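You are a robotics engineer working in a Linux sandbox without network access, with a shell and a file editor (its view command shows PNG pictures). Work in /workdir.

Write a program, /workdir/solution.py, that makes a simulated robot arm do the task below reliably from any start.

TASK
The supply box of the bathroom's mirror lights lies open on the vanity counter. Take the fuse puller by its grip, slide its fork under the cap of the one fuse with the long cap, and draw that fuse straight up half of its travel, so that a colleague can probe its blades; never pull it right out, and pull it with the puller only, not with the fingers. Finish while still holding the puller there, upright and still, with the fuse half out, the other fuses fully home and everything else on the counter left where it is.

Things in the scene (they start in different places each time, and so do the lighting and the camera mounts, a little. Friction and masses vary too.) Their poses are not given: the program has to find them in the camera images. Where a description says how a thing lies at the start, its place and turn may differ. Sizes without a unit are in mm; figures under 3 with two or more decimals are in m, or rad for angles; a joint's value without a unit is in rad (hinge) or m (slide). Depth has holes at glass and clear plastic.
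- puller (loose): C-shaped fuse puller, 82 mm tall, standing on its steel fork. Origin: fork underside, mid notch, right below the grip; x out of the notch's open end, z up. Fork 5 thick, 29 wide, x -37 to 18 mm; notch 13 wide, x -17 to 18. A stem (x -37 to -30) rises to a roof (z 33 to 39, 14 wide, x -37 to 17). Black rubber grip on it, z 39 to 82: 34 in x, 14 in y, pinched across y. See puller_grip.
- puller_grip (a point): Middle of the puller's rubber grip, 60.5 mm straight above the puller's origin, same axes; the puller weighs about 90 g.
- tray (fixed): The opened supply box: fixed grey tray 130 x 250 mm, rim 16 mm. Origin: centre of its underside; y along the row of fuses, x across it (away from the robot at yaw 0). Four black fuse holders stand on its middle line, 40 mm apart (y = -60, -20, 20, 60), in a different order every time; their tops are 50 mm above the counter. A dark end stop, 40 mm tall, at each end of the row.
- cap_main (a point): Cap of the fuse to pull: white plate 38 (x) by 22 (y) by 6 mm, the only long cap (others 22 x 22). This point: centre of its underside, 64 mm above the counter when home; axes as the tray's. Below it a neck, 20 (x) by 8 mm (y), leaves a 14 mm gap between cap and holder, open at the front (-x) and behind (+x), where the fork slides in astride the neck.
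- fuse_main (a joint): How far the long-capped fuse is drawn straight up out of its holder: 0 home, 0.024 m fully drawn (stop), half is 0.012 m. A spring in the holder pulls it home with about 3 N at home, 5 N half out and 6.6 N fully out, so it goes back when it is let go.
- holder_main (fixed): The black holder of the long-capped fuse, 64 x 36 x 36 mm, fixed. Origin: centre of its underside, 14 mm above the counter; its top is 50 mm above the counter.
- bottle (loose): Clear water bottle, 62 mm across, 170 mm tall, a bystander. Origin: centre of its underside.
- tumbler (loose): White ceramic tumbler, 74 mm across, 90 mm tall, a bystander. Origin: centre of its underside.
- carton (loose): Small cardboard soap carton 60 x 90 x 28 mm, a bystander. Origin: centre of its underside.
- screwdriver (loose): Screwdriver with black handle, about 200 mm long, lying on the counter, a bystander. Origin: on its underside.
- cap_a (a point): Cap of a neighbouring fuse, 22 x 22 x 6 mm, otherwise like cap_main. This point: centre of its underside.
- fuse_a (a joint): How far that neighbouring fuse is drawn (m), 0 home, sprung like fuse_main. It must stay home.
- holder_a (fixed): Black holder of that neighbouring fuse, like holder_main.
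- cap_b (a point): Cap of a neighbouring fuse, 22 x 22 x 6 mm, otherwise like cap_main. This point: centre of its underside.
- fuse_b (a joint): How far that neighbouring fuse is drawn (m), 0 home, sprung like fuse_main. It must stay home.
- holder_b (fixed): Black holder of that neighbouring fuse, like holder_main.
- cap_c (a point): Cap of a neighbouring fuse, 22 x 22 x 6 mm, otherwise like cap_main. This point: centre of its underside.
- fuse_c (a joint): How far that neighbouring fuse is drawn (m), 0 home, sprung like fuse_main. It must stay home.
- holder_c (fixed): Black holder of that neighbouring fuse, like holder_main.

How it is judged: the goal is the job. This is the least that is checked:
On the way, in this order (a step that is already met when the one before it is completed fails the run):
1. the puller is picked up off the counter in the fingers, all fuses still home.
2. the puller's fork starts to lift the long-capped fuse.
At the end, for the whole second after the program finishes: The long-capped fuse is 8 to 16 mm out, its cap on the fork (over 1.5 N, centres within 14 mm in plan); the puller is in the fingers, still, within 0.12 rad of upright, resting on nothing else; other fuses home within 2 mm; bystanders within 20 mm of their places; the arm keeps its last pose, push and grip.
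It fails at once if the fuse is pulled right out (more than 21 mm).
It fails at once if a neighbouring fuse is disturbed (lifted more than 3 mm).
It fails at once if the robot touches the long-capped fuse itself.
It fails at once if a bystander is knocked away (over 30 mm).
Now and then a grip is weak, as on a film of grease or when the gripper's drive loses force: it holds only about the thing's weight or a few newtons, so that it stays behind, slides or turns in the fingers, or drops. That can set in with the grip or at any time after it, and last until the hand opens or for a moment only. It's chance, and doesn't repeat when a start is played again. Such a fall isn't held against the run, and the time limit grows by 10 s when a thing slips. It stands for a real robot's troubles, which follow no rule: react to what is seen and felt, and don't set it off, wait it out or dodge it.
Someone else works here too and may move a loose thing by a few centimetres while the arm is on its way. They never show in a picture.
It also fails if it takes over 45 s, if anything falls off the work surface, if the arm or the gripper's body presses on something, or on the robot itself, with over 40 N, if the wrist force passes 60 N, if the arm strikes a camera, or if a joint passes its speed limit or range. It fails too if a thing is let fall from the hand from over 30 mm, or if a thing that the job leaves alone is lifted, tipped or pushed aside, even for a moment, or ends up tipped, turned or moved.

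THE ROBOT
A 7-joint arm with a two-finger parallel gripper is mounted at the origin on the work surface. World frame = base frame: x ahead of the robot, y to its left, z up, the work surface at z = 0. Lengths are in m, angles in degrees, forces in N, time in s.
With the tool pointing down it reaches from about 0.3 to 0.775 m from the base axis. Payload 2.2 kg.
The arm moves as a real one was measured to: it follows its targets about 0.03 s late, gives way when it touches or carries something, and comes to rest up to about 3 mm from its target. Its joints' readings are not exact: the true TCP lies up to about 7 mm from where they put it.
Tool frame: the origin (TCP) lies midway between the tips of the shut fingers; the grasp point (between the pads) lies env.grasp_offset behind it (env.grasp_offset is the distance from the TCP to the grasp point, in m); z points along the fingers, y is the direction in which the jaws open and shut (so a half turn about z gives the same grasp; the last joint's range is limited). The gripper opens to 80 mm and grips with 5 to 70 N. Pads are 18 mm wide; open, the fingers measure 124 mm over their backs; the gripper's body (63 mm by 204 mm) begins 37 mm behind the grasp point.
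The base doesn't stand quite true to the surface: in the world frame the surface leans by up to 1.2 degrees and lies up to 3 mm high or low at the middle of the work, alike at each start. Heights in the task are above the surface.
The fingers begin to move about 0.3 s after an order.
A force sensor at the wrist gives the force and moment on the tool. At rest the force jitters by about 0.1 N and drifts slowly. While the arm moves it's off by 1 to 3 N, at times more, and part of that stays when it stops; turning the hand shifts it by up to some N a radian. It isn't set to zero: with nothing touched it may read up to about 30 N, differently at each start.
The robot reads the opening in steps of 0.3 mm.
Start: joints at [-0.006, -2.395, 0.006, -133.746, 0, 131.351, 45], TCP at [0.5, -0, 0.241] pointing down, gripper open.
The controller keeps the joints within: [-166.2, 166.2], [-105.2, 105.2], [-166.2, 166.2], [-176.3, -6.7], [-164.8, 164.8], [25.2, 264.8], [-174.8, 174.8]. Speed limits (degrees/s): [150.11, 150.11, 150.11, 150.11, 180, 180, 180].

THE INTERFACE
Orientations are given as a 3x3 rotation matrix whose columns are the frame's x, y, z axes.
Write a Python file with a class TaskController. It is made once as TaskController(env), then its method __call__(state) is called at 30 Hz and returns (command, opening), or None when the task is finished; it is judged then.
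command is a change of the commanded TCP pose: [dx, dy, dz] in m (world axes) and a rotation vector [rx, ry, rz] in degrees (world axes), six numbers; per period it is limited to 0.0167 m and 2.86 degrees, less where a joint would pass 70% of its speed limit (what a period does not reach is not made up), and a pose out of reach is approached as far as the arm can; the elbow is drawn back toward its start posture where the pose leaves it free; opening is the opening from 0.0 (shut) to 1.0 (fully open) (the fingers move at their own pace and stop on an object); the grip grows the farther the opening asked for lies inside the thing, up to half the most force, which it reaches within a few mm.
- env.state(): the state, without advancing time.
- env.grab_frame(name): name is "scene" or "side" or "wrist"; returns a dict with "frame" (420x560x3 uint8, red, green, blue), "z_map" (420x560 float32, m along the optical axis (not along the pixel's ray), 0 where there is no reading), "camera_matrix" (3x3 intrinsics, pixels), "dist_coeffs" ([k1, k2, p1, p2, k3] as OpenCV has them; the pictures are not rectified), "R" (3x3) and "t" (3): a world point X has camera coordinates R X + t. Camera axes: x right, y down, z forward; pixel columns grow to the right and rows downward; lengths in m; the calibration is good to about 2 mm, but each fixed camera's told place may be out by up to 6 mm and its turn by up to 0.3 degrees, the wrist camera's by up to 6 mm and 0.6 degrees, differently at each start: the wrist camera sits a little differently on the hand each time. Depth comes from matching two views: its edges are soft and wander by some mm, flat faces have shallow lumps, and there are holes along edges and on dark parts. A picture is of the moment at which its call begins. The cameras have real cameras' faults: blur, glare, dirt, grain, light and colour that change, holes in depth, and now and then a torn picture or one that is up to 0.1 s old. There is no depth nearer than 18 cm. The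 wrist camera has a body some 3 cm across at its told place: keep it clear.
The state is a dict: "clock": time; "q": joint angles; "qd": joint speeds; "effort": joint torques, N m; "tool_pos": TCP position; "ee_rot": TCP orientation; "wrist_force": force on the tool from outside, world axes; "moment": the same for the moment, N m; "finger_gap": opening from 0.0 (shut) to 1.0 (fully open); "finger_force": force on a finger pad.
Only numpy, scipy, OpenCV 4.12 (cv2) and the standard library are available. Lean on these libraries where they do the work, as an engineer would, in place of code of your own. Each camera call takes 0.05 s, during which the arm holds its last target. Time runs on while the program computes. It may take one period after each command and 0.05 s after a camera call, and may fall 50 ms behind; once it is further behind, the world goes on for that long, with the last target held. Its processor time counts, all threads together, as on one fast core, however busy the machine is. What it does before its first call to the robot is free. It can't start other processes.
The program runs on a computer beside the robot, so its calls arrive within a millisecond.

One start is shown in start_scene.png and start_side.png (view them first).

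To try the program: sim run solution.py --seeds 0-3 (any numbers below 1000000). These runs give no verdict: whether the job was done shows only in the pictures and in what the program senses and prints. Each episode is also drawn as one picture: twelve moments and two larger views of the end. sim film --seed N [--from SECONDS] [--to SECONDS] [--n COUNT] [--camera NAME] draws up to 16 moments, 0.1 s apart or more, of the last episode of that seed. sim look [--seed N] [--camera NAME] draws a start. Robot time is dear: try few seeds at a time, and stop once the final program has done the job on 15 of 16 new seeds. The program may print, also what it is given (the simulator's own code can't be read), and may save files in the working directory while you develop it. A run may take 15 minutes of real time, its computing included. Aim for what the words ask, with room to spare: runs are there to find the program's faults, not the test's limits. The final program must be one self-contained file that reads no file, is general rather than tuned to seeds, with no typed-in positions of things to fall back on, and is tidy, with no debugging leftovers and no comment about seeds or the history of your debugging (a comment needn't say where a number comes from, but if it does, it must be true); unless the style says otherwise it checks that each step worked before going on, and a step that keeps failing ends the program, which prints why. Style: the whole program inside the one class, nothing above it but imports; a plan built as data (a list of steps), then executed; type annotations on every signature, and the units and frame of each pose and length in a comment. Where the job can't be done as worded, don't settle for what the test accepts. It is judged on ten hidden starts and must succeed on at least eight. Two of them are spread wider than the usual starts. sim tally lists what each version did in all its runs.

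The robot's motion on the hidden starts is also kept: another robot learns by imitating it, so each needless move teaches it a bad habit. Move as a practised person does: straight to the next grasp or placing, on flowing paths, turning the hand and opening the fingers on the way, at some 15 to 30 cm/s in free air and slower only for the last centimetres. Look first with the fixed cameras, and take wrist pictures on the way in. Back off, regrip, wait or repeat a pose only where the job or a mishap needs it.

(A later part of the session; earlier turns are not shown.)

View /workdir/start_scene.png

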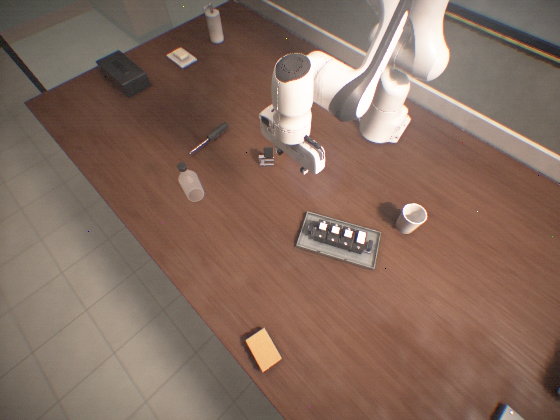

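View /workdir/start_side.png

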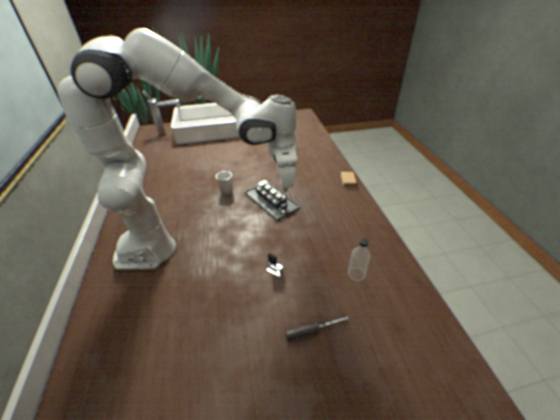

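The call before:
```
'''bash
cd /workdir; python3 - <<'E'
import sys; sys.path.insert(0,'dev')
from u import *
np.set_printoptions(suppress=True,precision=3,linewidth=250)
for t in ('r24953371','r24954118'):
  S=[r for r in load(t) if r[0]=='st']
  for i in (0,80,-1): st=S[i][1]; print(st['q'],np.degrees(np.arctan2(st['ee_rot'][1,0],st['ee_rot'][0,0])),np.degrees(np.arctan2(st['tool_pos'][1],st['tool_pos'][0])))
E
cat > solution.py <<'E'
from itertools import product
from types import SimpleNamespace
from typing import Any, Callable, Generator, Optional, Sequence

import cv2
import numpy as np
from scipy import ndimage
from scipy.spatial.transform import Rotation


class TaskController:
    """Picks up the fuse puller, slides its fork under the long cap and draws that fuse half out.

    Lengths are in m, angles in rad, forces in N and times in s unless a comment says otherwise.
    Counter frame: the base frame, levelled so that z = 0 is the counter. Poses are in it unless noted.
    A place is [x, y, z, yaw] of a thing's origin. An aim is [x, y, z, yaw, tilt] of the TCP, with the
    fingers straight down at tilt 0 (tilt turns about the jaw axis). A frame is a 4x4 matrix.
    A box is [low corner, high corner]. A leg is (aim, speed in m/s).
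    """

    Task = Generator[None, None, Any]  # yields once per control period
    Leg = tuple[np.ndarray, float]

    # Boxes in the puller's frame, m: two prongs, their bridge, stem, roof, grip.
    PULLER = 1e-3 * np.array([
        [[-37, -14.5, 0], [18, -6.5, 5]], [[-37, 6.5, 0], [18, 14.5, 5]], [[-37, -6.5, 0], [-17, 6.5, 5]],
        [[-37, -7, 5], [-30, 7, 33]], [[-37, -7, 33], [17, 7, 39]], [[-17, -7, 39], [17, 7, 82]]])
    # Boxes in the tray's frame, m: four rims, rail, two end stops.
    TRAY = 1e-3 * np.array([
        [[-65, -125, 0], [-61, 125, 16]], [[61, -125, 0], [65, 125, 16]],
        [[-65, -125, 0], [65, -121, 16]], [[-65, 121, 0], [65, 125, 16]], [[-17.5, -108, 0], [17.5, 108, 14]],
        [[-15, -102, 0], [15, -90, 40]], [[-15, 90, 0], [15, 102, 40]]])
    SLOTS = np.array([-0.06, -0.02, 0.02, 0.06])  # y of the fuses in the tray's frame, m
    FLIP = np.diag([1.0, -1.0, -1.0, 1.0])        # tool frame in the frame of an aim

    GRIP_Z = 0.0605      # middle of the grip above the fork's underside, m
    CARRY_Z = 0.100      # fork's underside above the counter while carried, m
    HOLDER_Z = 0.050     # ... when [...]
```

```text
[  -0.008   -2.388    0.009 -133.826    0.002  131.326   45.004] -0.004575550559123416 0.0016061289461701614
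[ -23.816   28.663   -4.242 -122.154    5.275  150.271   77.882] -65.01910143759625 -28.22892556166182
[  -4.961   25.207    4.899 -111.183   -2.122  136.359   66.689] -20.681489004468766 -0.19396938031813832
[  -0.003   -2.387    0.007 -133.826    0.001  131.333   45.002] 0.0022983613641339128 0.004464280031619871
[ -24.795   36.026   -3.705 -108.505    5.052  144.279    5.121] 7.975224325899815 -28.296147471720648
[   1.508   16.442    4.344 -125.078   -0.757  141.927   49.391] 1.8698794397596865 5.996274341426176
data/g0_2016.pkl
votes [-1.    0.75 -0.95 -1.  ] [ 96.1167 244.9167 100.8333 104.5333] [251.6667 251.4667 249.6333 251.9333]
puller [ 0.5855 -0.255   0.      2.2377] 1.076565731299843
    None tray [ 0.5972 -0.0139  0.      0.1555] grasp True [-90.   0.] hand yaw 38 clear 0.018 10390 696 3 ms
tray [ 0.5972 -0.0102  0.0077  0.1595] 0.9650900756871251
votes [-1.  1. -1. -1.] [ 65.3167 250.1167  68.55    69.8667] [249.3333 249.4    249.1667 253.4   ]
data/g10_5046.pkl
votes [-0.95 -1.    0.8  -1.  ] [112.2333 116.5667 248.2333 115.3167] [254.7    254.6333 254.6    254.4667]
puller [ 0.42   -0.2415  0.     -0.4475] 1.00283666740951
    None tray [0.5806 0.1272 0.     0.0743] grasp True [0. 0.] hand yaw -26 clear 1.000 10466 608 1 ms
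tray [0.5799 0.135  0.0046 0.0596] 0.9683415877062161
votes [-1.  -1.   1.  -0.7] [107.4    116.2833 255.     133.0833] [255.  255.  255.  178.5]
data/g11_5197.pkl
votes [ 0.6 -1.  -1.  -1. ] [245.7167 101.55   109.7667 120.9667] [252.5    250.9667 251.4333 252.0333]
puller [ 0.4301 -0.2632  0.      0.5799] 0.8367897278433478
    None tray [ 0.5697  0.0355  0.     -0.165 ] grasp True [0. 0.] hand yaw 33 clear 1.000 8982 618 1 ms
tray [ 0.5776  0.0345  0.0076 -0.1636] 0.9599035320256455
votes [ 1. -1. -1. -1.] [255.      93.7833 105.7    107.4333] [255. 255. 255. 255.]
data/g12_11686.pkl
votes [ 0.8 -1.  -1.  -0.9] [245.3833 138.9667 124.8333 125.5833] [254.5667 254.3333 254.4667 254.3333]
puller [ 0.425  -0.1895  0.      1.9581] 1.0399514336255682
    None tray [0.6055 0.1701 0.     0.1699] grasp True [-180.    0.] hand yaw -68 clear 1.000 10922 616 1 ms
tray [0.6122 0.1765 0.0027 0.1929] 0.9666905585521658
votes [ 0.5  -0.55 -0.35  0.  ] [127.5     62.0667  44.1833   0.    ] [255.  255.   76.5   0. ]
data/g13_11826.pkl
votes [-0.9  1.  -0.8 -1. ] [153.4    244.4    109.5    111.4167] [253.4    253.8667 253.6333 253.2333]
puller [ 0.62   -0.2113  0.     -0.7886] 0.9822660769738093
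    None tray [0.5843 0.1443 0.0001 0.4455] grasp True [-90.   0.] hand yaw -135 clear 0.030 9237 745 2 ms
tray [0.5882 0.1456 0.0082 0.4749] 0.964581445269584
votes [-0.95  1.   -1.   -0.6 ] [139.4    255.     139.5667  66.0667] [255.  255.  255.  227.9]
data/g14_11852.pkl
votes [-1.   0.5 -1.  -0.9] [ 92.05   214.6167  92.4667  85.5833] [221.2333 224.1    221.6    217.7667]
puller [ 0.4003 -0.1524  0.     -0.4154] 0.9962351338930205
    None tray [ 0.4257  0.223   0.     -0.1992] grasp True [0. 0.] hand yaw -24 clear 1.000 10398 708 1 ms
tray [ 0.4278  0.2244  0.0126 -0.199 ] 0.970936562060568
votes [-0.5  1.   0.   0. ] [144.55 255.     0.     0.  ] [255. 255.   0.   0.]
data/g15_12193.pkl
votes [-1.   -1.    0.55 -0.9 ] [140.2333 139.5833 251.6    128.0667] [252.2333 251.7667 253.4    253.7667]
puller [ 0.3791 -0.1899  0.     -3.1416] 1.1549532147318968
    None tray [ 0.5669  0.1968  0.     -0.0205] grasp True [180.   0.] hand yaw 0 clear 1.000 9064 724 1 ms
tray [ 0.5709  0.2009  0.0068 -0.0406] 0.9666626028546923
votes [-1.   -0.95  0.    0.  ] [51.0333 51.65    0.      0.    ] [251.5    251.8667   0.       0.    ]
data/g16_17686.pkl
votes [-1.   -1.    0.55 -1.  ] [ 92.1667  97.3167 227.4333  86.75  ] [225.8    228.6    232.     227.8333]
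puller [ 0.5033 -0.2023  0.      2.94  ] 1.0644613060431938
    None tray [ 0.6422  0.0792  0.0001 -0.5246] grasp True [-180.    0.] hand yaw -12 clear 0.099 9580 541 1 ms
tray [ 0.6417  0.0818  0.008  -0.5211] 0.9739395944145621
votes [-1.  -0.5  0.   0. ] [99.65   46.9833  3.2     0.    ] [255. 153.   0.   0.]
data/g17_17772.pkl
votes [-1.  -1.  -1.   0.5] [124.8333 114.3333 118.85   250.4   ] [254.0667 253.9    253.3    253.6667]
puller [ 0.3244 -0.3168  0.     -3.1416] 1.119430529182575
    None tray [0.5139 0.099  0.     0.0235] grasp True [180.   0.] hand yaw 0 clear 1.000 8971 565 1 ms
tray [0.5155 0.0999 0.0065 0.0005] 0.9286902754637705
votes [-1. -1. -1.  1.] [ 62.1     80.4667  88.6333 231.55  ] [232.0333 234.9    240.3    243.5333]
data/g18_17987.pkl
votes [ 0.7  -0.95 -1.   -0.95] [196.25    64.2167  74.9167  89.0333] [208.6667 213.6    229.3667 235.2333]
puller [ 0.482  -0.1455  0.      1.5867] 0.811281520657096
    None tray [ 0.4874  0.1097  0.0001 -0.4591] grasp True [-180.    0.] hand yaw -89 clear 1.000 9200 579 1 ms
tray [ 0.4875  0.1095  0.0025 -0.4638] 0.9599401169511764
votes [ 1.  -1.  -0.9 -1. ] [176.5333  47.8333  50.25    55.0833] [179.4    178.5667 163.4333 172.6333]
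data/g19_18776.pkl
votes [ 0.1 -1.  -1.  -0.8] [243.1    118.2    109.35   115.3833] [254.3    251.8333 254.2    252.3333]
puller [ 0.5144 -0.1594  0.     -0.3454] 1.043388013174141
    None tray [ 0.4202  0.2504  0.     -0.4   ] grasp True [0. 0.] hand yaw -20 clear 0.039 9540 619 1 ms
tray [ 0.4233  0.2519  0.0001 -0.366 ] 0.9774904980442293
votes [ 1.  -0.8  0.   0. ] [216.3833  79.8      0.       0.    ] [220.3333 217.1      0.       0.    ]
data/g1_2031.pkl
votes [-1.   1.  -1.  -0.8] [122.7833 249.2    121.6167 121.8333] [253.9667 253.8    253.6    254.    ]
puller [ 0.537  -0.2844  0.      0.0229] 1.018571214788674
    None tray [0.565  0.0818 0.0001 0.0103] grasp True [0. 0.] hand yaw 1 clear 1.000 10706 569 1 ms
tray [0.5659 0.08   0.0029 0.0137] 0.9514943964534854
votes [-1.  1. -1. -1.] [156.1333 255.     152.75   143.4167] [255. 255. 255. 255.]
data/g20_23767.pkl
votes [-1.  -1.   0.7 -0.9] [ 73.85    74.4167 177.3833  77.5333] [177.7667 179.9333 184.2333 185.9667]
puller [ 0.6448 -0.1779  0.      0.6328] 0.8048821754170443
    None tray [ 0.5233  0.2079  0.0001 -0.3834] grasp True [0. 0.] hand yaw 36 clear 0.016 10362 756 1 ms
tray [ 0.5236  0.2074  0.0068 -0.3364] 0.9674085796992226
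votes [-1.   -0.95  0.    0.  ] [117.15   126.1667   0.       0.    ] [254.7667 255.       0.       0.    ]
data/g21_23807.pkl
votes [-1.    0.45 -0.45 -1.  ] [108.7333 250.3833 101.05   102.8167] [254.6    254.1    254.4667 254.4333]
puller [ 0.5155 -0.1172  0.      2.7615] 1.0396718613528693
    None tray [ 0.5463  0.076   0.     -0.1207] grasp True [-180.    0.] hand yaw -22 clear 0.083 9579 448 1 ms
tray [ 0.5525  0.0769  0.0051 -0.11  ] 0.950425638212027
votes [-1.  1. -1. -1.] [ 57.35   240.6667  63.2333  77.7333] [239.4333 241.9    238.3333 238.5333]
data/g22_23930.pkl
votes [-1.   -1.   -0.95  0.8 ] [ 68.9333  63.      57.25   209.1167] [220.6333 212.     219.9    217.4   ]
puller [ 0.557  -0.362  -0.     -0.4742] 1.0296043672402524
    None tray [ 0.5497  0.1567  0.     -0.2395] grasp True [0. 0.] hand yaw -27 clear 0.025 10397 442 1 ms
tray [ 0.5479  0.1608  0.0062 -0.2338] 0.959069154046172
votes [-1.   -0.95 -0.95  0.  ] [ 87.3     83.95   113.8833   0.    ] [251.4    252.0333 255.       0.    ]
data/g23_25342.pkl
votes [-1.  -0.8  0.9 -1. ] [ 83.2333  74.1333 236.6667  73.0333] [244.2667 242.7333 243.4667 243.0333]
puller [ 0.6088 -0.198  -0.      2.3463] 1.065442745229033
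    None tray [ 0.5929  0.2019  0.     -0.2921] grasp False [630.      31.5127] hand yaw 764 clear 0.000 9252 442 11 ms
tray [ 0.5968  0.2031  0.0053 -0.2794] 0.9732855370862306
votes [-1. -1.  0.  0.] [166.0333 168.0167   0.       0.    ] [255. 255.   0.   0.]
data/g24_29864.pkl
votes [-0.85 -0.95  0.2  -0.9 ] [ 95.3333  99.9167 245.5    101.1   ] [246.1    246.1333 249.6333 249.5   ]
puller [ 0.4179 -0.1092  0.      1.9331] 0.9963304583184369
    None tray [0.4653 0.1388 0.     0.4384] grasp True [-180.    0.] hand yaw -69 clear 1.000 10446 444 1 ms
tray [0.4672 0.1415 0.0098 0.4322] 0.9514652841463423
votes [-1. -1.  1. -1.] [163.55   198.75   255.     187.2667] [255. 255. 255. 255.]
data/g25_30209.pkl
votes [-1.   0.5 -1.  -1. ] [ 64.9833 169.55    66.5833  66.7333] [173.0333 177.4    192.7333 186.7667]
puller [ 0.485  -0.2437  0.      1.9492] 0.9142465724999776
    None tray [ 0.4583 -0.0267  0.     -0.2188] grasp True [-180.    0.] hand yaw -68 clear 0.091 9131 439 1 ms
tray [ 0.4638 -0.0213  0.0038 -0.1958] 0.9441362912145836
votes [-1.  1. -1. -1.] [ 87.7167 252.05   111.4333 114.6333] [250.2    252.1    253.6    253.9333]
data/g26_30222.pkl
votes [-1.  -1.  -1.   0.1] [ 91.1     80.9333  77.     248.2333] [251.9333 253.8    252.     254.1333]
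puller [ 0.4505 -0.2747  0.      2.755 ] 1.0091531427268352
    None tray [ 0.5959  0.0579  0.     -0.2154] grasp True [-180.    0.] hand yaw -22 clear 0.061 10089 440 1 ms
tray [ 0.5969  0.0619  0.0108 -0.2186] 0.9713395584336924
votes [-1.  -1.  -1.   0.8] [157.9833 159.9167 182.65   210.4   ] [255. 255. 255. 255.]
data/g27_31709.pkl
votes [-0.65 -1.    0.35 -1.  ] [126.3167  99.85   251.2167 119.1667] [254.5    254.1333 254.2667 254.3   ]
puller [ 0.603  -0.1112  0.      1.6395] 0.8056157428179547
    None tray [ 0.4637  0.0054  0.     -0.6279] grasp True [0. 0.] hand yaw 94 clear 0.040 8902 433 1 ms
tray [ 0.4673  0.0059  0.0077 -0.6241] 0.9593577463052602
votes [-1. -1.  1. -1.] [106.9333  99.8    254.7167 115.6833] [255. 255. 255. 255.]
data/g28_36074.pkl
votes [-1.  -1.   0.5 -1. ] [127.55   112.8667 248.4167 112.4667] [252.1    252.4667 253.0333 252.7667]
puller [ 0.542  -0.1542  0.      0.6252] 0.8500040152576709
    None tray [ 0.5858  0.0396  0.0001 -0.5839] grasp True [0. 0.] hand yaw 36 clear 0.032 9880 439 1 ms
tray [ 0.585   0.0444  0.0073 -0.5609] 0.9605528907084879
votes [-1.   -1.    1.   -0.85] [ 80.5333 100.45   255.      92.3333] [255. 255. 255. 255.]
data/g29_36243.pkl
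votes [-0.95 -0.95  0.8  -0.8 ] [124.9333 110.0833 246.7167 111.3   ] [253.7333 253.3    253.5667 253.5   ]
puller [ 0.5098 -0.3266 -0.      2.0928] 0.9682964034781821
    None tray [ 0.5932  0.2828  0.     -0.1024] grasp True [-180.    0.] hand yaw -60 clear 1.000 10856 447 1 ms
tray [ 0.5985  0.2794  0.009  -0.0946] 0.9850355888809738
votes [0. 0. 0. 0.] [0. 0. 0. 0.] [0. 0. 0. 0.]
data/g2_2069.pkl
votes [ 0.3 -1.  -1.  -1. ] [244.25   104.9833  95.2667 108.05  ] [247.4667 247.3    244.5667 242.3667]
puller [ 0.484  -0.2869 -0.      1.9437] 0.9274475129194736
    None tray [0.537  0.1784 0.     0.5187] grasp True [-180.    0.] hand yaw -69 clear 1.000 9456 445 1 ms
tray [0.5324 0.1798 0.0081 0.5328] 0.9646940358606045
votes [ 1.   -1.   -0.85 -0.2 ] [243.3     48.85    34.45     6.9833] [244.9667 239.5333 233.4      0.    ]
data/g30_36338.pkl
votes [-1.   -0.95 -1.    0.25] [102.8    101.2667 112.25   248.0333] [245.5    250.6    250.8333 252.4   ]
puller [ 0.4394 -0.2582  0.      2.8534] 0.9743568111793525
    None tray [0.4601 0.2125 0.0001 0.5538] grasp True [-180.    0.] hand yaw -17 clear 1.000 9817 469 1 ms
tray [0.4584 0.2156 0.0025 0.535 ] 0.9595289184739799
votes [-1.   -1.   -0.55  0.  ] [83.6 78.5 44.1  0. ] [253.9333 255.     229.5      0.    ]
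data/g31_37697.pkl
votes [-0.9 -1.   0.7 -1. ] [127.85   113.6333 251.1    102.8   ] [254.4333 254.6333 254.3667 254.    ]
puller [ 0.5396 -0.286   0.      2.9142] 1.023591475845713
    None tray [ 0.6219 -0.0112  0.     -0.2387] grasp True [-180.    0.] hand yaw -13 clear 0.093 10692 578 1 ms
tray [ 0.6257 -0.0066  0.0052 -0.2462] 0.9717991544818579
votes [-0.8  -0.5   0.5  -0.45] [ 50.5333  28.6167 126.6667  33.3   ] [254.6333 253.0333  72.9667   0.    ]
data/g3_2357.pkl
votes [-1.   0.6 -1.  -0.9] [127.1833 252.1833 101.5333 107.2333] [254.7    254.7    254.1    254.1667]
puller [ 0.4979 -0.2718  0.     -1.0939] 0.9996829265195231
    None tray [ 0.6305  0.0198  0.0001 -0.3754] grasp True [0. 0.] hand yaw -63 clear 0.074 10751 648 2 ms
tray [ 0.6329  0.0256  0.0063 -0.3524] 0.9667174555668766
votes [-1.   0.5 -0.5  0. ] [184.2167 127.5     96.8      0.    ] [255. 247.   0.   0.]
data/g4_8688.pkl
votes [-1.   -1.   -0.95  0.7 ] [ 95.6667 101.65   113.9333 245.3833] [253.5667 252.8667 251.9667 253.7   ]
puller [ 0.4483 -0.298   0.      1.6088] 0.8485157513675953
    None tray [ 0.5498  0.1525  0.     -0.3687] grasp True [-180.    0.] hand yaw -88 clear 1.000 9115 635 1 ms
tray [ 0.5515  0.1588 -0.0003 -0.3619] 0.9610266937839276
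votes [-1. -1. -1.  0.] [71.0667 69.2833 52.5333  0.    ] [251.9    251.7    248.4667   0.    ]
data/g5_9125.pkl
votes [-0.25 -0.95  0.4  -0.6 ] [120.1    120.3667 249.6833 111.45  ] [254.1    253.1333 253.6667 254.4333]
puller [ 0.6115 -0.1332  0.      2.2554] 1.0531638136072912
    None tray [0.4291 0.0339 0.     0.0422] grasp True [0. 0.] hand yaw 129 clear 0.035 10227 641 1 ms
tray [0.4279 0.0349 0.0011 0.0457] 0.9556634378442855
votes [-1. -1.  1. -1.] [114.9    120.1167 255.     148.7333] [255. 255. 255. 255.]
data/g6_9536.pkl
votes [ 0.4  -0.95 -0.9  -1.  ] [246.4    104.2167 110.5333 110.9167] [251.6333 250.5333 252.1    253.2333]
puller [ 0.4468 -0.2571  0.     -1.4343] 0.8937730992903902
    None tray [0.4865 0.2276 0.     0.2423] grasp True [0. 0.] hand yaw -82 clear 1.000 10499 493 1 ms
tray [0.4877 0.2305 0.0031 0.2588] 0.962592686936269
votes [ 1. -1.  0.  0.] [254.4    151.5333   0.       0.    ] [255. 255.   0.   0.]
data/g7_10088.pkl
votes [-0.9 -1.   0.2 -1. ] [ 77.3167  72.7667 199.8167  68.7167] [210.2    207.1333 209.2667 210.1667]
puller [ 0.5236 -0.1116  0.     -2.9011] 0.9731755250315286
    None tray [0.5422 0.1701 0.     0.0946] grasp True [180.   0.] hand yaw 14 clear 1.000 9909 484 1 ms
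tray [0.5459 0.1718 0.0057 0.1176] 0.9622382458745615
votes [-1. -1.  1.  0.] [134.75   135.6333 255.       0.    ] [255. 255. 255.   0.]
data/g8_4962.pkl
votes [-0.8 -1.   0.5 -1. ] [ 76.0667  63.0667 231.25    75.7167] [239.8667 238.9333 238.0667 242.0667]
puller [ 0.6228 -0.1755  0.     -1.0505] 1.0197803478499912
    None tray [ 0.4967  0.1583  0.     -0.6128] grasp True [180.   0.] hand yaw 120 clear 0.023 10085 473 1 ms
tray [ 0.4981  0.162   0.0006 -0.5898] 0.959154668627865
votes [-1.  -1.   1.  -0.8] [ 98.75   105.2833 255.      91.9667] [255.  255.  255.  229.5]
data/g9_4983.pkl
votes [-1.    0.7  -1.   -0.65] [101.4    248.4833  85.5833  86.7   ] [254.7667 254.4333 254.2    254.2   ]
puller [ 0.4515 -0.186   0.      0.745 ] 0.8467559908569943
    None tray [ 0.5271  0.1136  0.     -0.4886] grasp True [0. 0.] hand yaw 43 clear 1.000 9555 469 1 ms
tray [ 0.5281  0.1127  0.0044 -0.4772] 0.9451782506059432
votes [-1.  1. -1. -1.] [134.5833 255.     207.1333 216.05  ] [255. 255. 255. 255.]
```

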